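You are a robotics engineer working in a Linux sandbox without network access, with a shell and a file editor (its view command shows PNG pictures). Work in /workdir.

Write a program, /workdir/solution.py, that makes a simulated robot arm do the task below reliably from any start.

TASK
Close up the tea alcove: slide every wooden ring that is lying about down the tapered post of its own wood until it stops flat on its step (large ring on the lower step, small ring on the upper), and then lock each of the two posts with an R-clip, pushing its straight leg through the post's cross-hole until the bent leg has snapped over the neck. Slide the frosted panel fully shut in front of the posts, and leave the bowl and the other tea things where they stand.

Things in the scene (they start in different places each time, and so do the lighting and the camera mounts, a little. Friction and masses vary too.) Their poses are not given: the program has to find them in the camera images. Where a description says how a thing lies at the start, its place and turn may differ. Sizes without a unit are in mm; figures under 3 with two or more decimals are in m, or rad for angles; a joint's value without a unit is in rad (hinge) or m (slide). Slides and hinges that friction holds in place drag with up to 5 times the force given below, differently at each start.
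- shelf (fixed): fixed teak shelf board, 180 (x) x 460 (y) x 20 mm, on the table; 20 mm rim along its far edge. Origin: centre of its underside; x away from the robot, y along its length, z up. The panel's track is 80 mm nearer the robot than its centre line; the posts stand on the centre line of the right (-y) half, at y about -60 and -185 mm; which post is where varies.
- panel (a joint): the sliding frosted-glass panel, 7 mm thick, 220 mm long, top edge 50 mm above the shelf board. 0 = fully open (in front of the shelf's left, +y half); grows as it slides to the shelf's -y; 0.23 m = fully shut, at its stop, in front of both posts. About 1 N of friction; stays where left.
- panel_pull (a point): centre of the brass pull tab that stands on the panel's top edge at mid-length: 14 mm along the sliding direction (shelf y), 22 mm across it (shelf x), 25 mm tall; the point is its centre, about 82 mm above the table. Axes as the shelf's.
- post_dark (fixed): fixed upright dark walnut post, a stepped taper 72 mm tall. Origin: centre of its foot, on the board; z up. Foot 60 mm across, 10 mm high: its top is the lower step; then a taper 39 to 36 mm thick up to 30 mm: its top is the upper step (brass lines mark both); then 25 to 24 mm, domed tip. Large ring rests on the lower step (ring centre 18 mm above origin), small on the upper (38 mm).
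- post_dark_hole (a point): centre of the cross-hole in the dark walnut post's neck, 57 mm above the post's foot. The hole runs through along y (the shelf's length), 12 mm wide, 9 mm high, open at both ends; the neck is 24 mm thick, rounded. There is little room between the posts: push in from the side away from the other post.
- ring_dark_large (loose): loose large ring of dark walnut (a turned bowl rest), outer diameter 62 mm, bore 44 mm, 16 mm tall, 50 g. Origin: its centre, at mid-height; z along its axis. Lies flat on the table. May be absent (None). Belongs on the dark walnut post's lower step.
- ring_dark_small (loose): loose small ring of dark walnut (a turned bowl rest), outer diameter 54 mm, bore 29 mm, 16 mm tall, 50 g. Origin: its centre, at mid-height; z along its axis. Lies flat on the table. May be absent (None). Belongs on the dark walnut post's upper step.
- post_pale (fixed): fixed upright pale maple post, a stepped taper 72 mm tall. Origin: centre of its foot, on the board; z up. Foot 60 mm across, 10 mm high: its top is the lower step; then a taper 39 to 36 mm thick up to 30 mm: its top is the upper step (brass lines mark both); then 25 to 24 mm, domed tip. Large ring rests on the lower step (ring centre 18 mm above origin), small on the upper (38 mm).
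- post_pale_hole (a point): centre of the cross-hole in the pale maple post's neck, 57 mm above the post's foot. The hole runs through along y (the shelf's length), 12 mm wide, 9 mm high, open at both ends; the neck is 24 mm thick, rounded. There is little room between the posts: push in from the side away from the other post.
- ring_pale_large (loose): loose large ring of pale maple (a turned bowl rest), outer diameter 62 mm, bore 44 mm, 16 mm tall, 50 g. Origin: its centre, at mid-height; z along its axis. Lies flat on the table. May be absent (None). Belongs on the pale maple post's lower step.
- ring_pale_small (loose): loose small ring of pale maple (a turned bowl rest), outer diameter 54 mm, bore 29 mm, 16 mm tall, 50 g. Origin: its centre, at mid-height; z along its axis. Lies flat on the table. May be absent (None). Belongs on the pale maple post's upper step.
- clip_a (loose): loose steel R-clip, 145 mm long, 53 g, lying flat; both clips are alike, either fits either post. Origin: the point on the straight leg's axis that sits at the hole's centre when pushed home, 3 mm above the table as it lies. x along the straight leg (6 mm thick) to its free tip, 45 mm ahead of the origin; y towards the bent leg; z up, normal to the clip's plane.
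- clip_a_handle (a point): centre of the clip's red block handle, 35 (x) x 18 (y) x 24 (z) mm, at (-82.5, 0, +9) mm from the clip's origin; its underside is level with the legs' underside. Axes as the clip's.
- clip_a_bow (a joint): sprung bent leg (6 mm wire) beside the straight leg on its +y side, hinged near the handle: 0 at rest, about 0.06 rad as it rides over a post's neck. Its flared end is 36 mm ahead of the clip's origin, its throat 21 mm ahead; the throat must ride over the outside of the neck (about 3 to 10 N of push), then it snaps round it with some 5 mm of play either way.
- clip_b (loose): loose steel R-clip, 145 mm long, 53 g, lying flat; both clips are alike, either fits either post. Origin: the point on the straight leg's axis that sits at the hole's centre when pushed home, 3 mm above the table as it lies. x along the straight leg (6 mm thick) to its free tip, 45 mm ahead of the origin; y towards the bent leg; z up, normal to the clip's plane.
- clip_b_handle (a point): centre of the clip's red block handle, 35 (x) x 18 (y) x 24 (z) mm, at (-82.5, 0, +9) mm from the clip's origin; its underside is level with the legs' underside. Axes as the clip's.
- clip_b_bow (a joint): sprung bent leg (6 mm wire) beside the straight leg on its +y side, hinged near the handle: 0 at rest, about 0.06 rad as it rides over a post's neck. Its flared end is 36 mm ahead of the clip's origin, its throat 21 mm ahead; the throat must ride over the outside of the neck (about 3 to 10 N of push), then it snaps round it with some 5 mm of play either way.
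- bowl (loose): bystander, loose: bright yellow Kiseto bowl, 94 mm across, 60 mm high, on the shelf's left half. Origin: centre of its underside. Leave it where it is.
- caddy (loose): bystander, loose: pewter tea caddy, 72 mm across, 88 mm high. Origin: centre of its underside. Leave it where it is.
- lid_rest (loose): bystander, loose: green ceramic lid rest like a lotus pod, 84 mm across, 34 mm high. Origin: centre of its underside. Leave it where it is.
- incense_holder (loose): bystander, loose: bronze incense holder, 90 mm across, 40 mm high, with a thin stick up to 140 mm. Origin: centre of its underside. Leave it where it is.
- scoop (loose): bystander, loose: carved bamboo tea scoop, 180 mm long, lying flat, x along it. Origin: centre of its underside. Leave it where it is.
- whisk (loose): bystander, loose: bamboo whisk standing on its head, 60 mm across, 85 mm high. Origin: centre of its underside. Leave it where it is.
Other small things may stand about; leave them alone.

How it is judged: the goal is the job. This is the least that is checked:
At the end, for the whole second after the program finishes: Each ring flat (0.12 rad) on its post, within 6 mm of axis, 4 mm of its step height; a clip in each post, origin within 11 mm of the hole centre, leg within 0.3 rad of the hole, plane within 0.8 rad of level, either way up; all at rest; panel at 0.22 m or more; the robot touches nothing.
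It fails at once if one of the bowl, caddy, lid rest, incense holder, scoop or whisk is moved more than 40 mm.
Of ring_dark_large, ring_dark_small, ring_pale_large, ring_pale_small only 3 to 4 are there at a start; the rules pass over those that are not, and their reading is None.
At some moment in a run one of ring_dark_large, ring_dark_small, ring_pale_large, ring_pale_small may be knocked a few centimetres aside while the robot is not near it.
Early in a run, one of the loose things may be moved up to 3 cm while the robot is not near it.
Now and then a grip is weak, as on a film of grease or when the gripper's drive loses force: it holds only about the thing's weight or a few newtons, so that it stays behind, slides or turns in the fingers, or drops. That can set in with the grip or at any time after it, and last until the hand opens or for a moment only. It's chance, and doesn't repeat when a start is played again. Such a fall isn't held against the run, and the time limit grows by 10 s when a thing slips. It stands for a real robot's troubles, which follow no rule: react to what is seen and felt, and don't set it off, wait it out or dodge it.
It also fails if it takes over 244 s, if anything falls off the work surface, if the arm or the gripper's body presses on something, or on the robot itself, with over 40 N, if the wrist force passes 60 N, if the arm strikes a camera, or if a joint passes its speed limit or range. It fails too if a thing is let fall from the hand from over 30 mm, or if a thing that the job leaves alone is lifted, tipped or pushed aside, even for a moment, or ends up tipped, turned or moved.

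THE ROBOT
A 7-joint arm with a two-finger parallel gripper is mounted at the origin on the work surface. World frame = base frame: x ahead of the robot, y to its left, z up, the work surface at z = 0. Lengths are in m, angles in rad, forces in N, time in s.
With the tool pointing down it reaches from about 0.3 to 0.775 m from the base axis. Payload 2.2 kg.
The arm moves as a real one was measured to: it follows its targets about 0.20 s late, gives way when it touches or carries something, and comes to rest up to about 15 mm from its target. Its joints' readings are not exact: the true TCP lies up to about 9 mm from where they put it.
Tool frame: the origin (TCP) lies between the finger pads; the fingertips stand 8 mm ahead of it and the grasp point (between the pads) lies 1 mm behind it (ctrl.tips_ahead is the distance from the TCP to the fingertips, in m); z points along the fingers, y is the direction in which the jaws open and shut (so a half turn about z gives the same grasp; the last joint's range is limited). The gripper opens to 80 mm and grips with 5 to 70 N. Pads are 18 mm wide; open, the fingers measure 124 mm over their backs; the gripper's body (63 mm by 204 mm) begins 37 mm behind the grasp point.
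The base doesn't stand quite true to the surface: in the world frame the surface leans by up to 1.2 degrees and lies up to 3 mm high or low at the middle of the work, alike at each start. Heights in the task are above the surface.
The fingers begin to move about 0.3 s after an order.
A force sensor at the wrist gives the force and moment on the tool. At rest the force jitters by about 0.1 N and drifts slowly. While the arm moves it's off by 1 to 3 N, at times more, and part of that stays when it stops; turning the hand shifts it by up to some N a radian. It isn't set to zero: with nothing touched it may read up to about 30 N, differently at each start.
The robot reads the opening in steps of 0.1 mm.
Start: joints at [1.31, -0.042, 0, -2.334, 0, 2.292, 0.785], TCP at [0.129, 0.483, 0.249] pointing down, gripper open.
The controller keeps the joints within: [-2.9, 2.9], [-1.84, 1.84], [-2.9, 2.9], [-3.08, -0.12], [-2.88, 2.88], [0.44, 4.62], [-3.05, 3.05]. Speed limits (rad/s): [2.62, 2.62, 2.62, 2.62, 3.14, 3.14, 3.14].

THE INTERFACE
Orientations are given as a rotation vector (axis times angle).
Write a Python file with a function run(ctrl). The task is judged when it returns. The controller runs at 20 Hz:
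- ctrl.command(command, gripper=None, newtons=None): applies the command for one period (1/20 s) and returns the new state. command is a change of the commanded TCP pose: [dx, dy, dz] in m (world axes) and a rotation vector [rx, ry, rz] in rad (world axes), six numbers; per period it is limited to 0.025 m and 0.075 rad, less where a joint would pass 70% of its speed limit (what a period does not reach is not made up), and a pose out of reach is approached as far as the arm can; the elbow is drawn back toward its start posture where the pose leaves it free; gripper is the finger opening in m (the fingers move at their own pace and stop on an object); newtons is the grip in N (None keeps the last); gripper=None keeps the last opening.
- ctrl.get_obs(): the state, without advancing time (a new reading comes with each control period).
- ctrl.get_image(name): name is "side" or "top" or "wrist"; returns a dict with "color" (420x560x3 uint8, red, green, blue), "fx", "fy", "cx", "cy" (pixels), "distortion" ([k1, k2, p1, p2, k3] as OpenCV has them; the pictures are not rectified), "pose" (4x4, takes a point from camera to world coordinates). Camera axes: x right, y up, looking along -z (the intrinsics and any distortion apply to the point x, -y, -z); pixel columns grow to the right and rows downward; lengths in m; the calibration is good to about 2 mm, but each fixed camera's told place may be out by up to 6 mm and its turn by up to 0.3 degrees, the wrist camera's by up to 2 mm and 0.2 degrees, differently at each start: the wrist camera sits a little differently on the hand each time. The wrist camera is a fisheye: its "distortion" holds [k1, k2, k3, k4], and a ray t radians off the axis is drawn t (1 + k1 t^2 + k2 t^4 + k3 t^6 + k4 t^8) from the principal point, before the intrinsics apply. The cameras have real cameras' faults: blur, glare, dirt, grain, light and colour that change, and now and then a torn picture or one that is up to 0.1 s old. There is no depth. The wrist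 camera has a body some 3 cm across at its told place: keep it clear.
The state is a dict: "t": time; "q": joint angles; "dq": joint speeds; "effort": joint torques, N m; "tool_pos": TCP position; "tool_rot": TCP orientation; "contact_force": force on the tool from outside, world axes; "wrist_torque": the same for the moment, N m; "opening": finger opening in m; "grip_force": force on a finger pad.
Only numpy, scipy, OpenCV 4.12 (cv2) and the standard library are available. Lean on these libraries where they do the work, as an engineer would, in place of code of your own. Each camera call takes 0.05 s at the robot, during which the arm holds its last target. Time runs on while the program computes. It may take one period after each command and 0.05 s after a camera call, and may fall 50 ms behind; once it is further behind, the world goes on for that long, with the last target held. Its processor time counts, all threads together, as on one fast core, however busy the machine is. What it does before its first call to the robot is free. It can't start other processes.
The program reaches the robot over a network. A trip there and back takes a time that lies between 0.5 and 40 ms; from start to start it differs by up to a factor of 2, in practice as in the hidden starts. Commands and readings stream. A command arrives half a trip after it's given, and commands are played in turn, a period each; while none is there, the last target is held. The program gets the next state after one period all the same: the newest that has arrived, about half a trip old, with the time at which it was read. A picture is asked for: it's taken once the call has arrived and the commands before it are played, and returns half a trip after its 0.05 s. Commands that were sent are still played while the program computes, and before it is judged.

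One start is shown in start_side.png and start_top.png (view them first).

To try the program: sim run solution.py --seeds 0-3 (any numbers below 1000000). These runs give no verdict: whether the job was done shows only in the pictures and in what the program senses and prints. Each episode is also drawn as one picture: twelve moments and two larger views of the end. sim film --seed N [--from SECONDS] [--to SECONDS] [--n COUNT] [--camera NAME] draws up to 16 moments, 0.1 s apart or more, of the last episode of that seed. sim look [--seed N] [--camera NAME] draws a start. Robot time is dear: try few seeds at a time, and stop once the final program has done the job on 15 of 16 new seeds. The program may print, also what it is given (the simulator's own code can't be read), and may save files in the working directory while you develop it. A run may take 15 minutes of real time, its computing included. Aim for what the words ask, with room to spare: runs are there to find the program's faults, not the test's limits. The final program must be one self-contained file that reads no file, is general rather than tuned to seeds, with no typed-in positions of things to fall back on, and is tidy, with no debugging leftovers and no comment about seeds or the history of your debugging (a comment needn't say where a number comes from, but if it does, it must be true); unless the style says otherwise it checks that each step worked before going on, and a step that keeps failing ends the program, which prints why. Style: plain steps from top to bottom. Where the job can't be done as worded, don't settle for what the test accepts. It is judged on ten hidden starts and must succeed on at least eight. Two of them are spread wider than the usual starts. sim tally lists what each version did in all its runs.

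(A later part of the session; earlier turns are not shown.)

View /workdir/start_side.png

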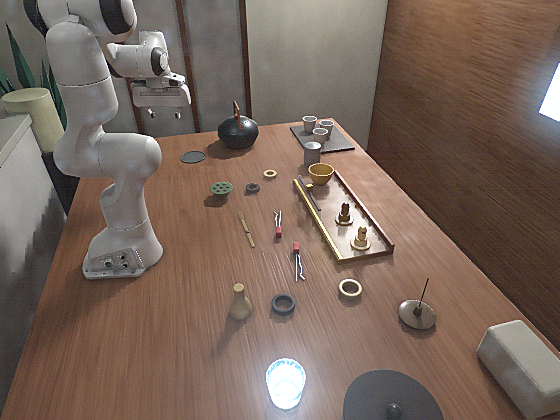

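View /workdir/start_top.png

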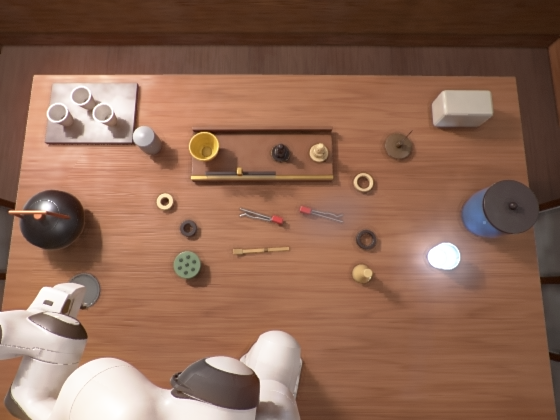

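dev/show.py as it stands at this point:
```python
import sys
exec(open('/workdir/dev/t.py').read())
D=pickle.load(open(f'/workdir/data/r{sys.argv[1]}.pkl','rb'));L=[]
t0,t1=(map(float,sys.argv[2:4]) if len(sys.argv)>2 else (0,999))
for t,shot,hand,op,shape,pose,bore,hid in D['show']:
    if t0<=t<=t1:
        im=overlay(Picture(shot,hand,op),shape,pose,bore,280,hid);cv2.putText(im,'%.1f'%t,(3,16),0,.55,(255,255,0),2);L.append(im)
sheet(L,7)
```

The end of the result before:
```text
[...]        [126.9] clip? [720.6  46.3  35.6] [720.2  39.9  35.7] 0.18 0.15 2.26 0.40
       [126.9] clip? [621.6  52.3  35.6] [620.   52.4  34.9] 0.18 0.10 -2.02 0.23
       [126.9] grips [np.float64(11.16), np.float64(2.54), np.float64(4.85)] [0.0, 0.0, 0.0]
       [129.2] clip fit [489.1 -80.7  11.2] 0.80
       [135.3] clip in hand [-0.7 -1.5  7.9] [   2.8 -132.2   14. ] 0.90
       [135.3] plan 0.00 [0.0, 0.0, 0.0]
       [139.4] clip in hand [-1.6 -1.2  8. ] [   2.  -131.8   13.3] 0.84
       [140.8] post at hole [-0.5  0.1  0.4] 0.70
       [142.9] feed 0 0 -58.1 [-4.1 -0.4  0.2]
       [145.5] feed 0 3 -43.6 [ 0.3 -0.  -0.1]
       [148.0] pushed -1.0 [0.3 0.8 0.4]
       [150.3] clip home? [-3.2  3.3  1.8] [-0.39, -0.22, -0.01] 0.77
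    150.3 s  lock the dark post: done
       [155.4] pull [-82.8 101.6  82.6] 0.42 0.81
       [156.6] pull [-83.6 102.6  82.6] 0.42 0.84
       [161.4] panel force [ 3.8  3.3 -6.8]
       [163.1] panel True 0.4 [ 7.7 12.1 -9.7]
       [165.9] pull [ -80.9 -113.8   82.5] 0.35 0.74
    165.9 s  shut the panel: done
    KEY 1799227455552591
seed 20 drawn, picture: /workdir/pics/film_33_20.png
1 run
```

```bash
cd /workdir; python3 dev/show.py 20; python3 -c "
import pickle,numpy as np
np.set_printoptions(precision=1,suppress=True,linewidth=200)
print(np.array(pickle.load(open('data/r20.pkl','rb'))['trace'])[::3])"
```

View /workdir/m.png

View /workdir/pics/film_33_20.png

```text
[[117.4 -15.3  -0.1   0.5  -0.2   0.2  -0.3]
 [117.6 -15.1  -0.2   0.1  -0.4  -0.2   0. ]
 [117.7 -14.3  -0.4  -0.8  -0.5  -0.3  -0.3]
 [117.9 -12.6  -0.1  -1.8  -0.3   0.1   0.1]
 [118.  -10.7  -0.3  -1.7  -0.1   0.   -0.2]
 [118.2  -8.9  -0.6  -0.8  -0.5   0.3  -0.4]
 [118.3  -7.3  -0.3  -0.3  -0.6   0.4  -0.3]
 [118.5  -5.7   0.3  -0.4  -0.1   0.4  -0.2]
 [118.6  -3.6   0.1  -0.2  -0.5  -0.3  -0.5]
 [118.8  -1.9  -0.1   0.1  -0.5   0.2  -0.7]
 [118.9  -0.4   0.3   0.1  -0.5   0.2   0.1]
 [119.1   1.8   0.2  -0.1  -0.6   0.3  -0.3]
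 [119.2   3.7  -0.    0.1  -0.4   0.1  -0. ]
 [119.4   5.3   0.1   0.1  -0.4   0.4  -0.6]
 [119.5   7.6   0.2  -0.1  -0.7   0.1  -0.7]
 [119.7  11.1  -0.1  -0.    0.1   0.6  -0.4]
 [119.8  13.8  -0.2  -0.   -0.1   0.4  -0. ]
 [120.   16.4  -0.    0.   -0.4  -0.5  -0.7]
 [120.1  19.4   0.3   0.1  -1.4   0.1  -0. ]
 [120.3  21.6   0.9   0.3  -2.1   0.5  -0.2]
 [120.4  23.9   1.5   0.4  -0.9   0.9   0.7]
 [120.6  27.4   1.6   0.4  -1.    0.7   0.7]
 [120.7  30.7   1.7   0.4  -1.3   1.5   0.6]
 [120.9  33.8   1.4   0.2  -0.9   1.4   0.6]
 [121.   37.3   1.    0.1  -0.6   1.3   0.2]
 [121.2  41.    0.6  -0.1   0.2   1.1  -0.1]
 [121.3  44.1   0.3  -0.2  -0.5   1.6   0.7]
 [121.5  46.4   0.4  -0.2  -0.1   2.1   0.7]
 [141.7 -15.7  -0.    0.3  -0.3   0.3  -0.2]
 [141.8 -14.2  -0.    0.1   0.1  -0.1  -0.2]
 [142.  -11.7  -0.1  -0.1   0.2   0.1   0.1]
 [142.1 -10.7  -0.2  -0.3  -1.1  -0.   -0.1]
 [142.3 -10.5  -0.1  -0.6  -1.9  -0.    0.2]
 [142.4 -10.5   0.   -0.7  -2.4  -0.2   0. ]
 [142.6 -10.4   0.1  -0.8  -2.7  -0.2   0.2]
 [142.7 -10.3   0.1  -0.7  -3.5  -0.8   0.1]
 [142.9 -10.1   0.2  -0.7  -4.3  -0.4   0.2]
 [143.9 -16.1   0.4   3.6  -0.   -0.1  -0.2]
 [144.  -14.3  -0.6   3.1  -0.   -0.1  -0.1]
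 [144.2 -11.5  -1.7   2.7   0.3   0.    0.5]
 [144.3  -9.9  -1.7   2.9  -0.4  -0.2   0. ]
 [144.5  -8.2  -1.2   3.4   0.2  -0.    0.5]
 [144.6  -6.3  -0.9   3.3  -0.1   0.3   0.1]
 [144.8  -4.6  -0.9   2.8  -0.1  -0.3   0.2]
 [144.9  -2.8  -0.5   2.9   0.2  -0.4   0.2]
 [145.1  -1.   -0.2   3.2  -0.2   0.3  -0.1]
 [145.2   0.8  -0.2   3.2   0.4   0.2   0.4]
 [145.4   2.5  -0.2   3.2   0.5  -0.3  -0.3]
 [145.5   4.4  -0.2   3.2   0.9   0.1  -0.2]
 [145.7   6.2  -0.2   3.2  -0.4   0.3  -0.2]
 [145.8   8.8   0.2   3.2   0.   -0.2   0. ]
 [146.   11.9   0.3   3.    0.1  -0.4   0.7]
 [146.1  15.    0.2   3.    0.4  -0.2  -0.2]
 [146.3  17.6   0.2   3.   -0.4   0.1  -0.4]
 [146.4  19.5   1.    3.7  -0.8   0.4  -0.5]
 [146.6  22.6   1.2   4.   -0.3   1.3   0.5]
 [146.7  26.2   0.9   3.8  -0.    1.1   0. ]
 [146.9  29.1   0.6   3.6  -0.1   1.6  -0.2]
 [147.   31.9   0.5   3.    0.1   1.7   0.3]
 [147.2  35.6   0.9   2.8   0.1   0.8  -0.1]
 [147.3  38.9   0.4   2.8   0.5   0.6   0. ]
 [147.5  41.7   0.    2.8   0.2   0.8   0.3]
 [147.6  44.4   0.1   3.1  -0.4   0.8  -0.5]]
```

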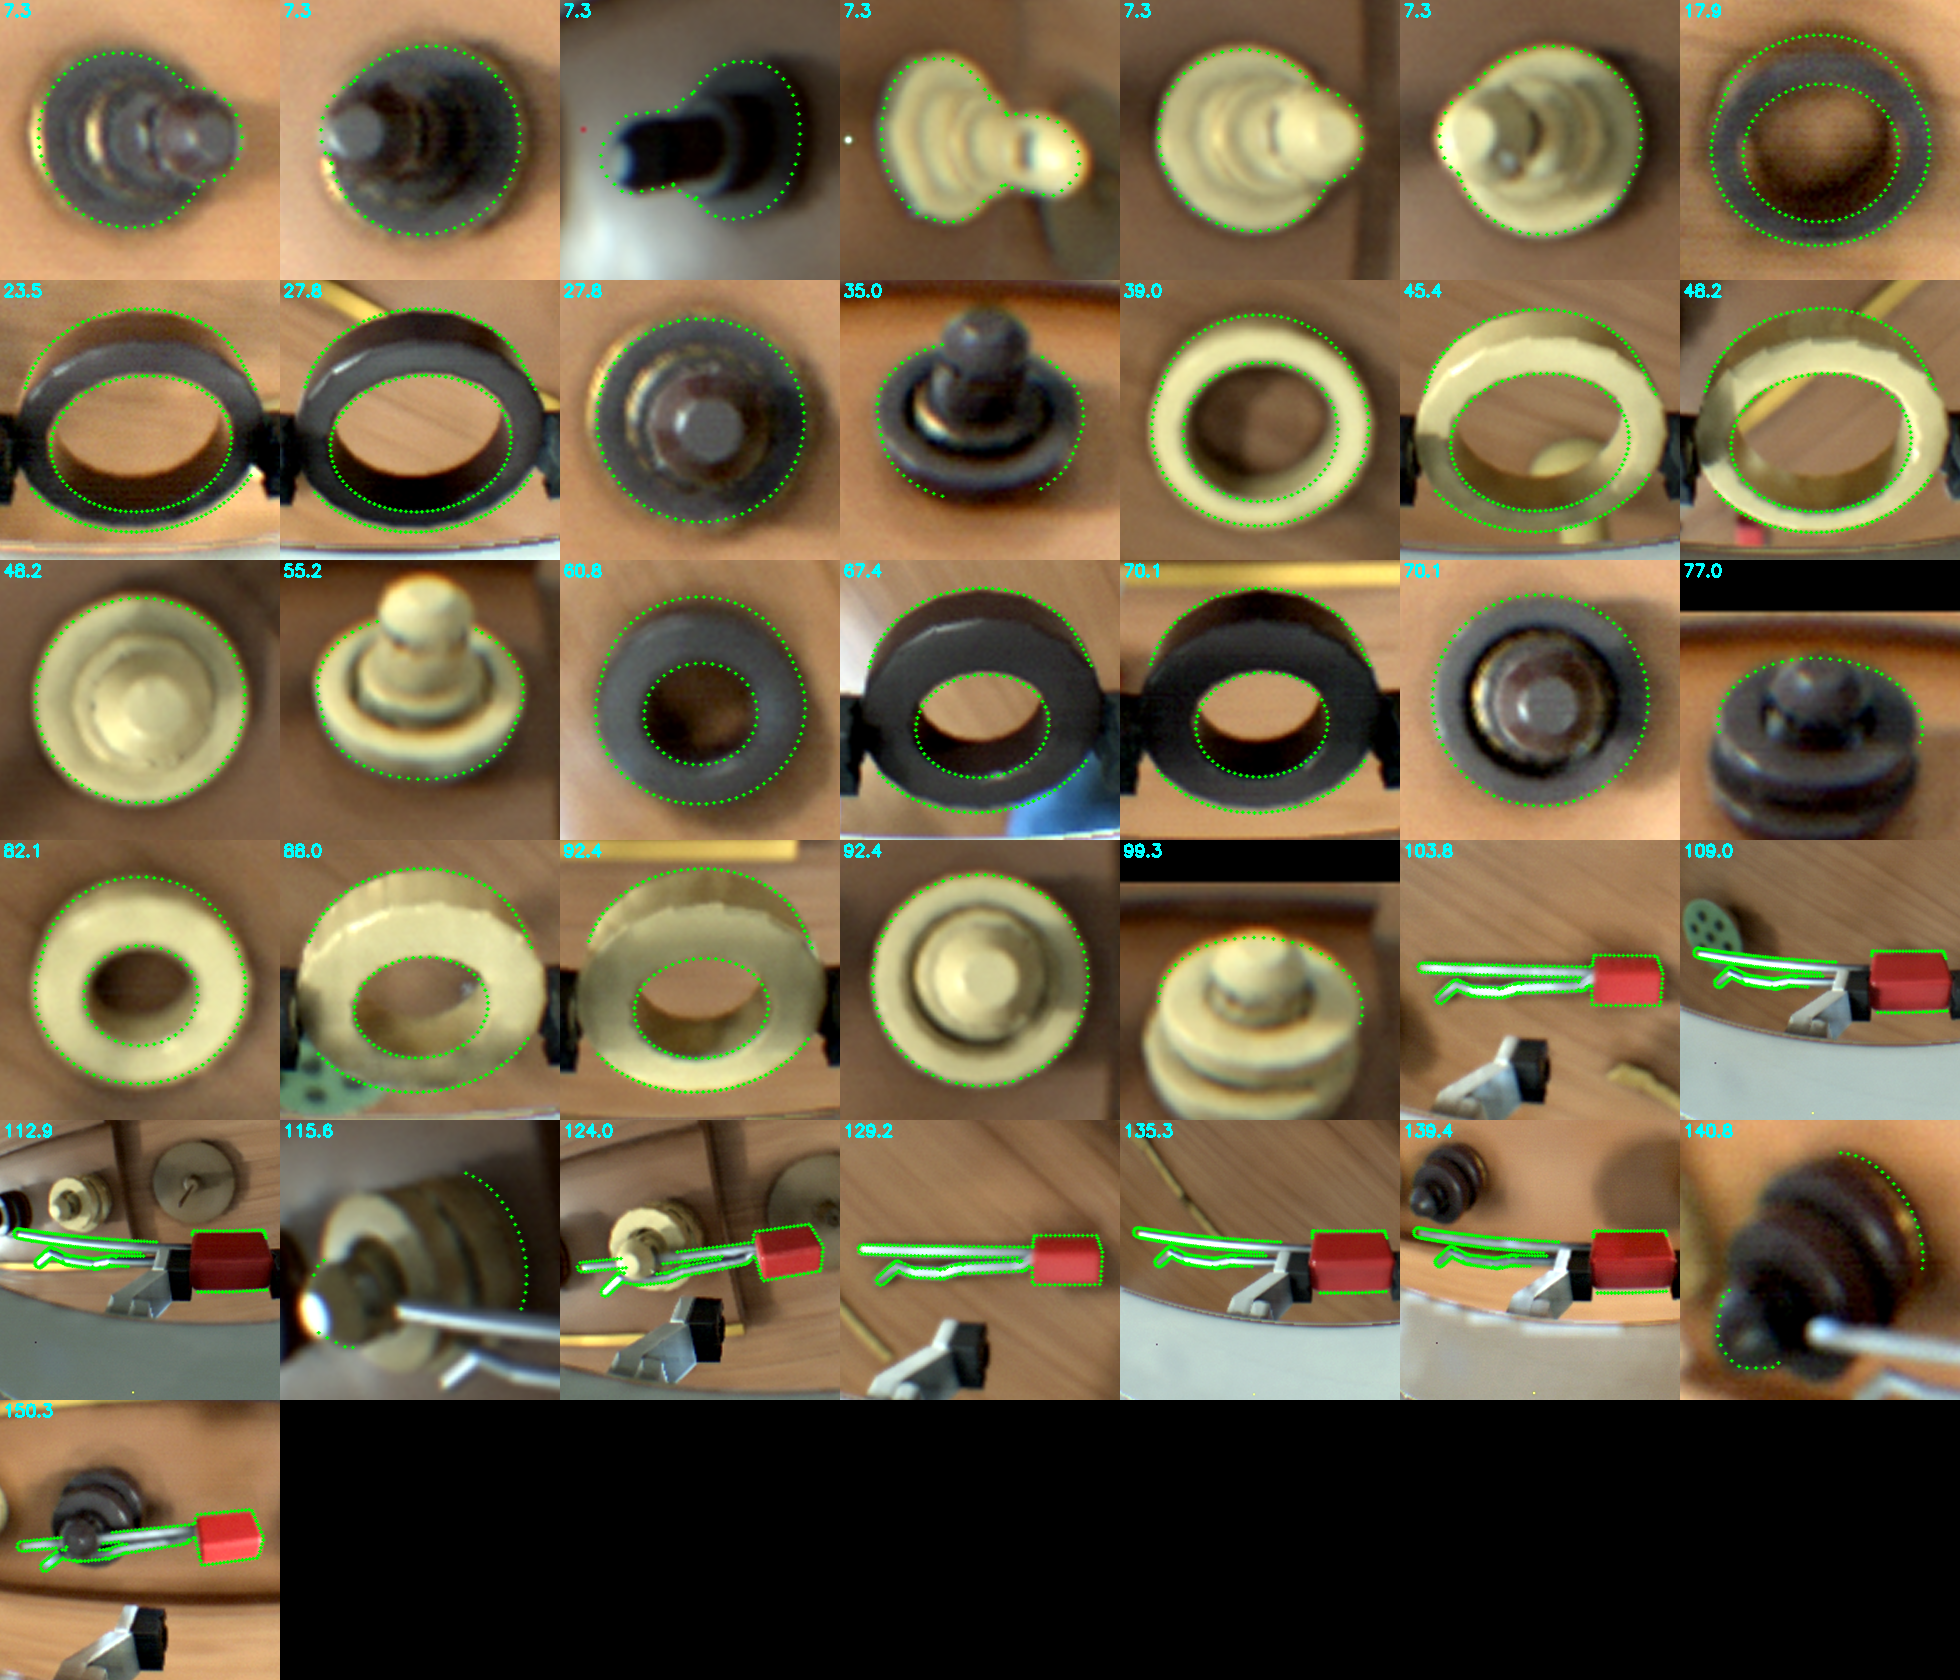

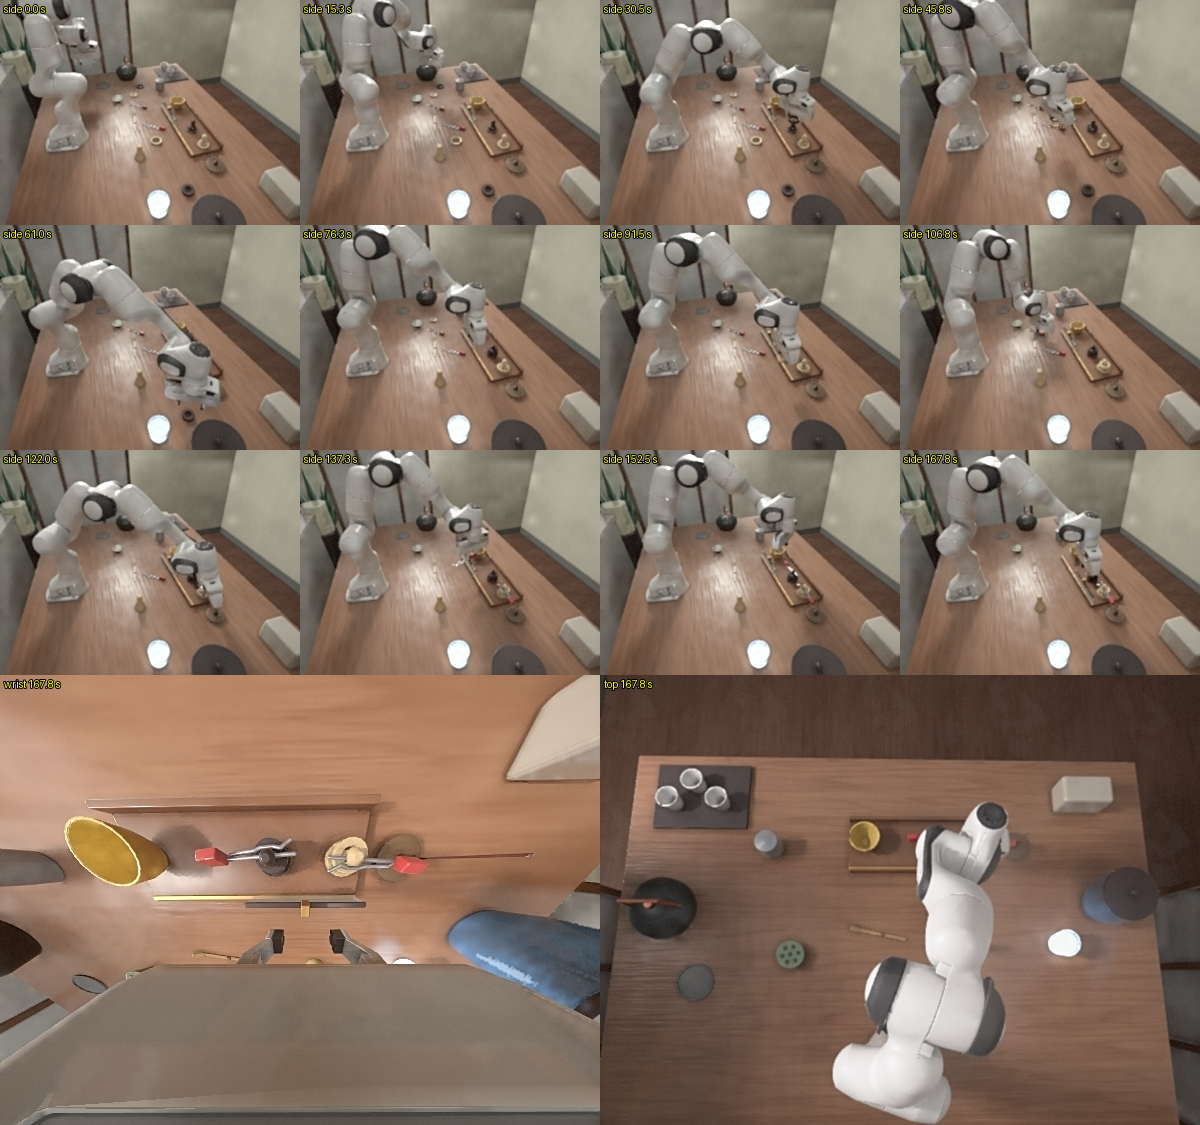

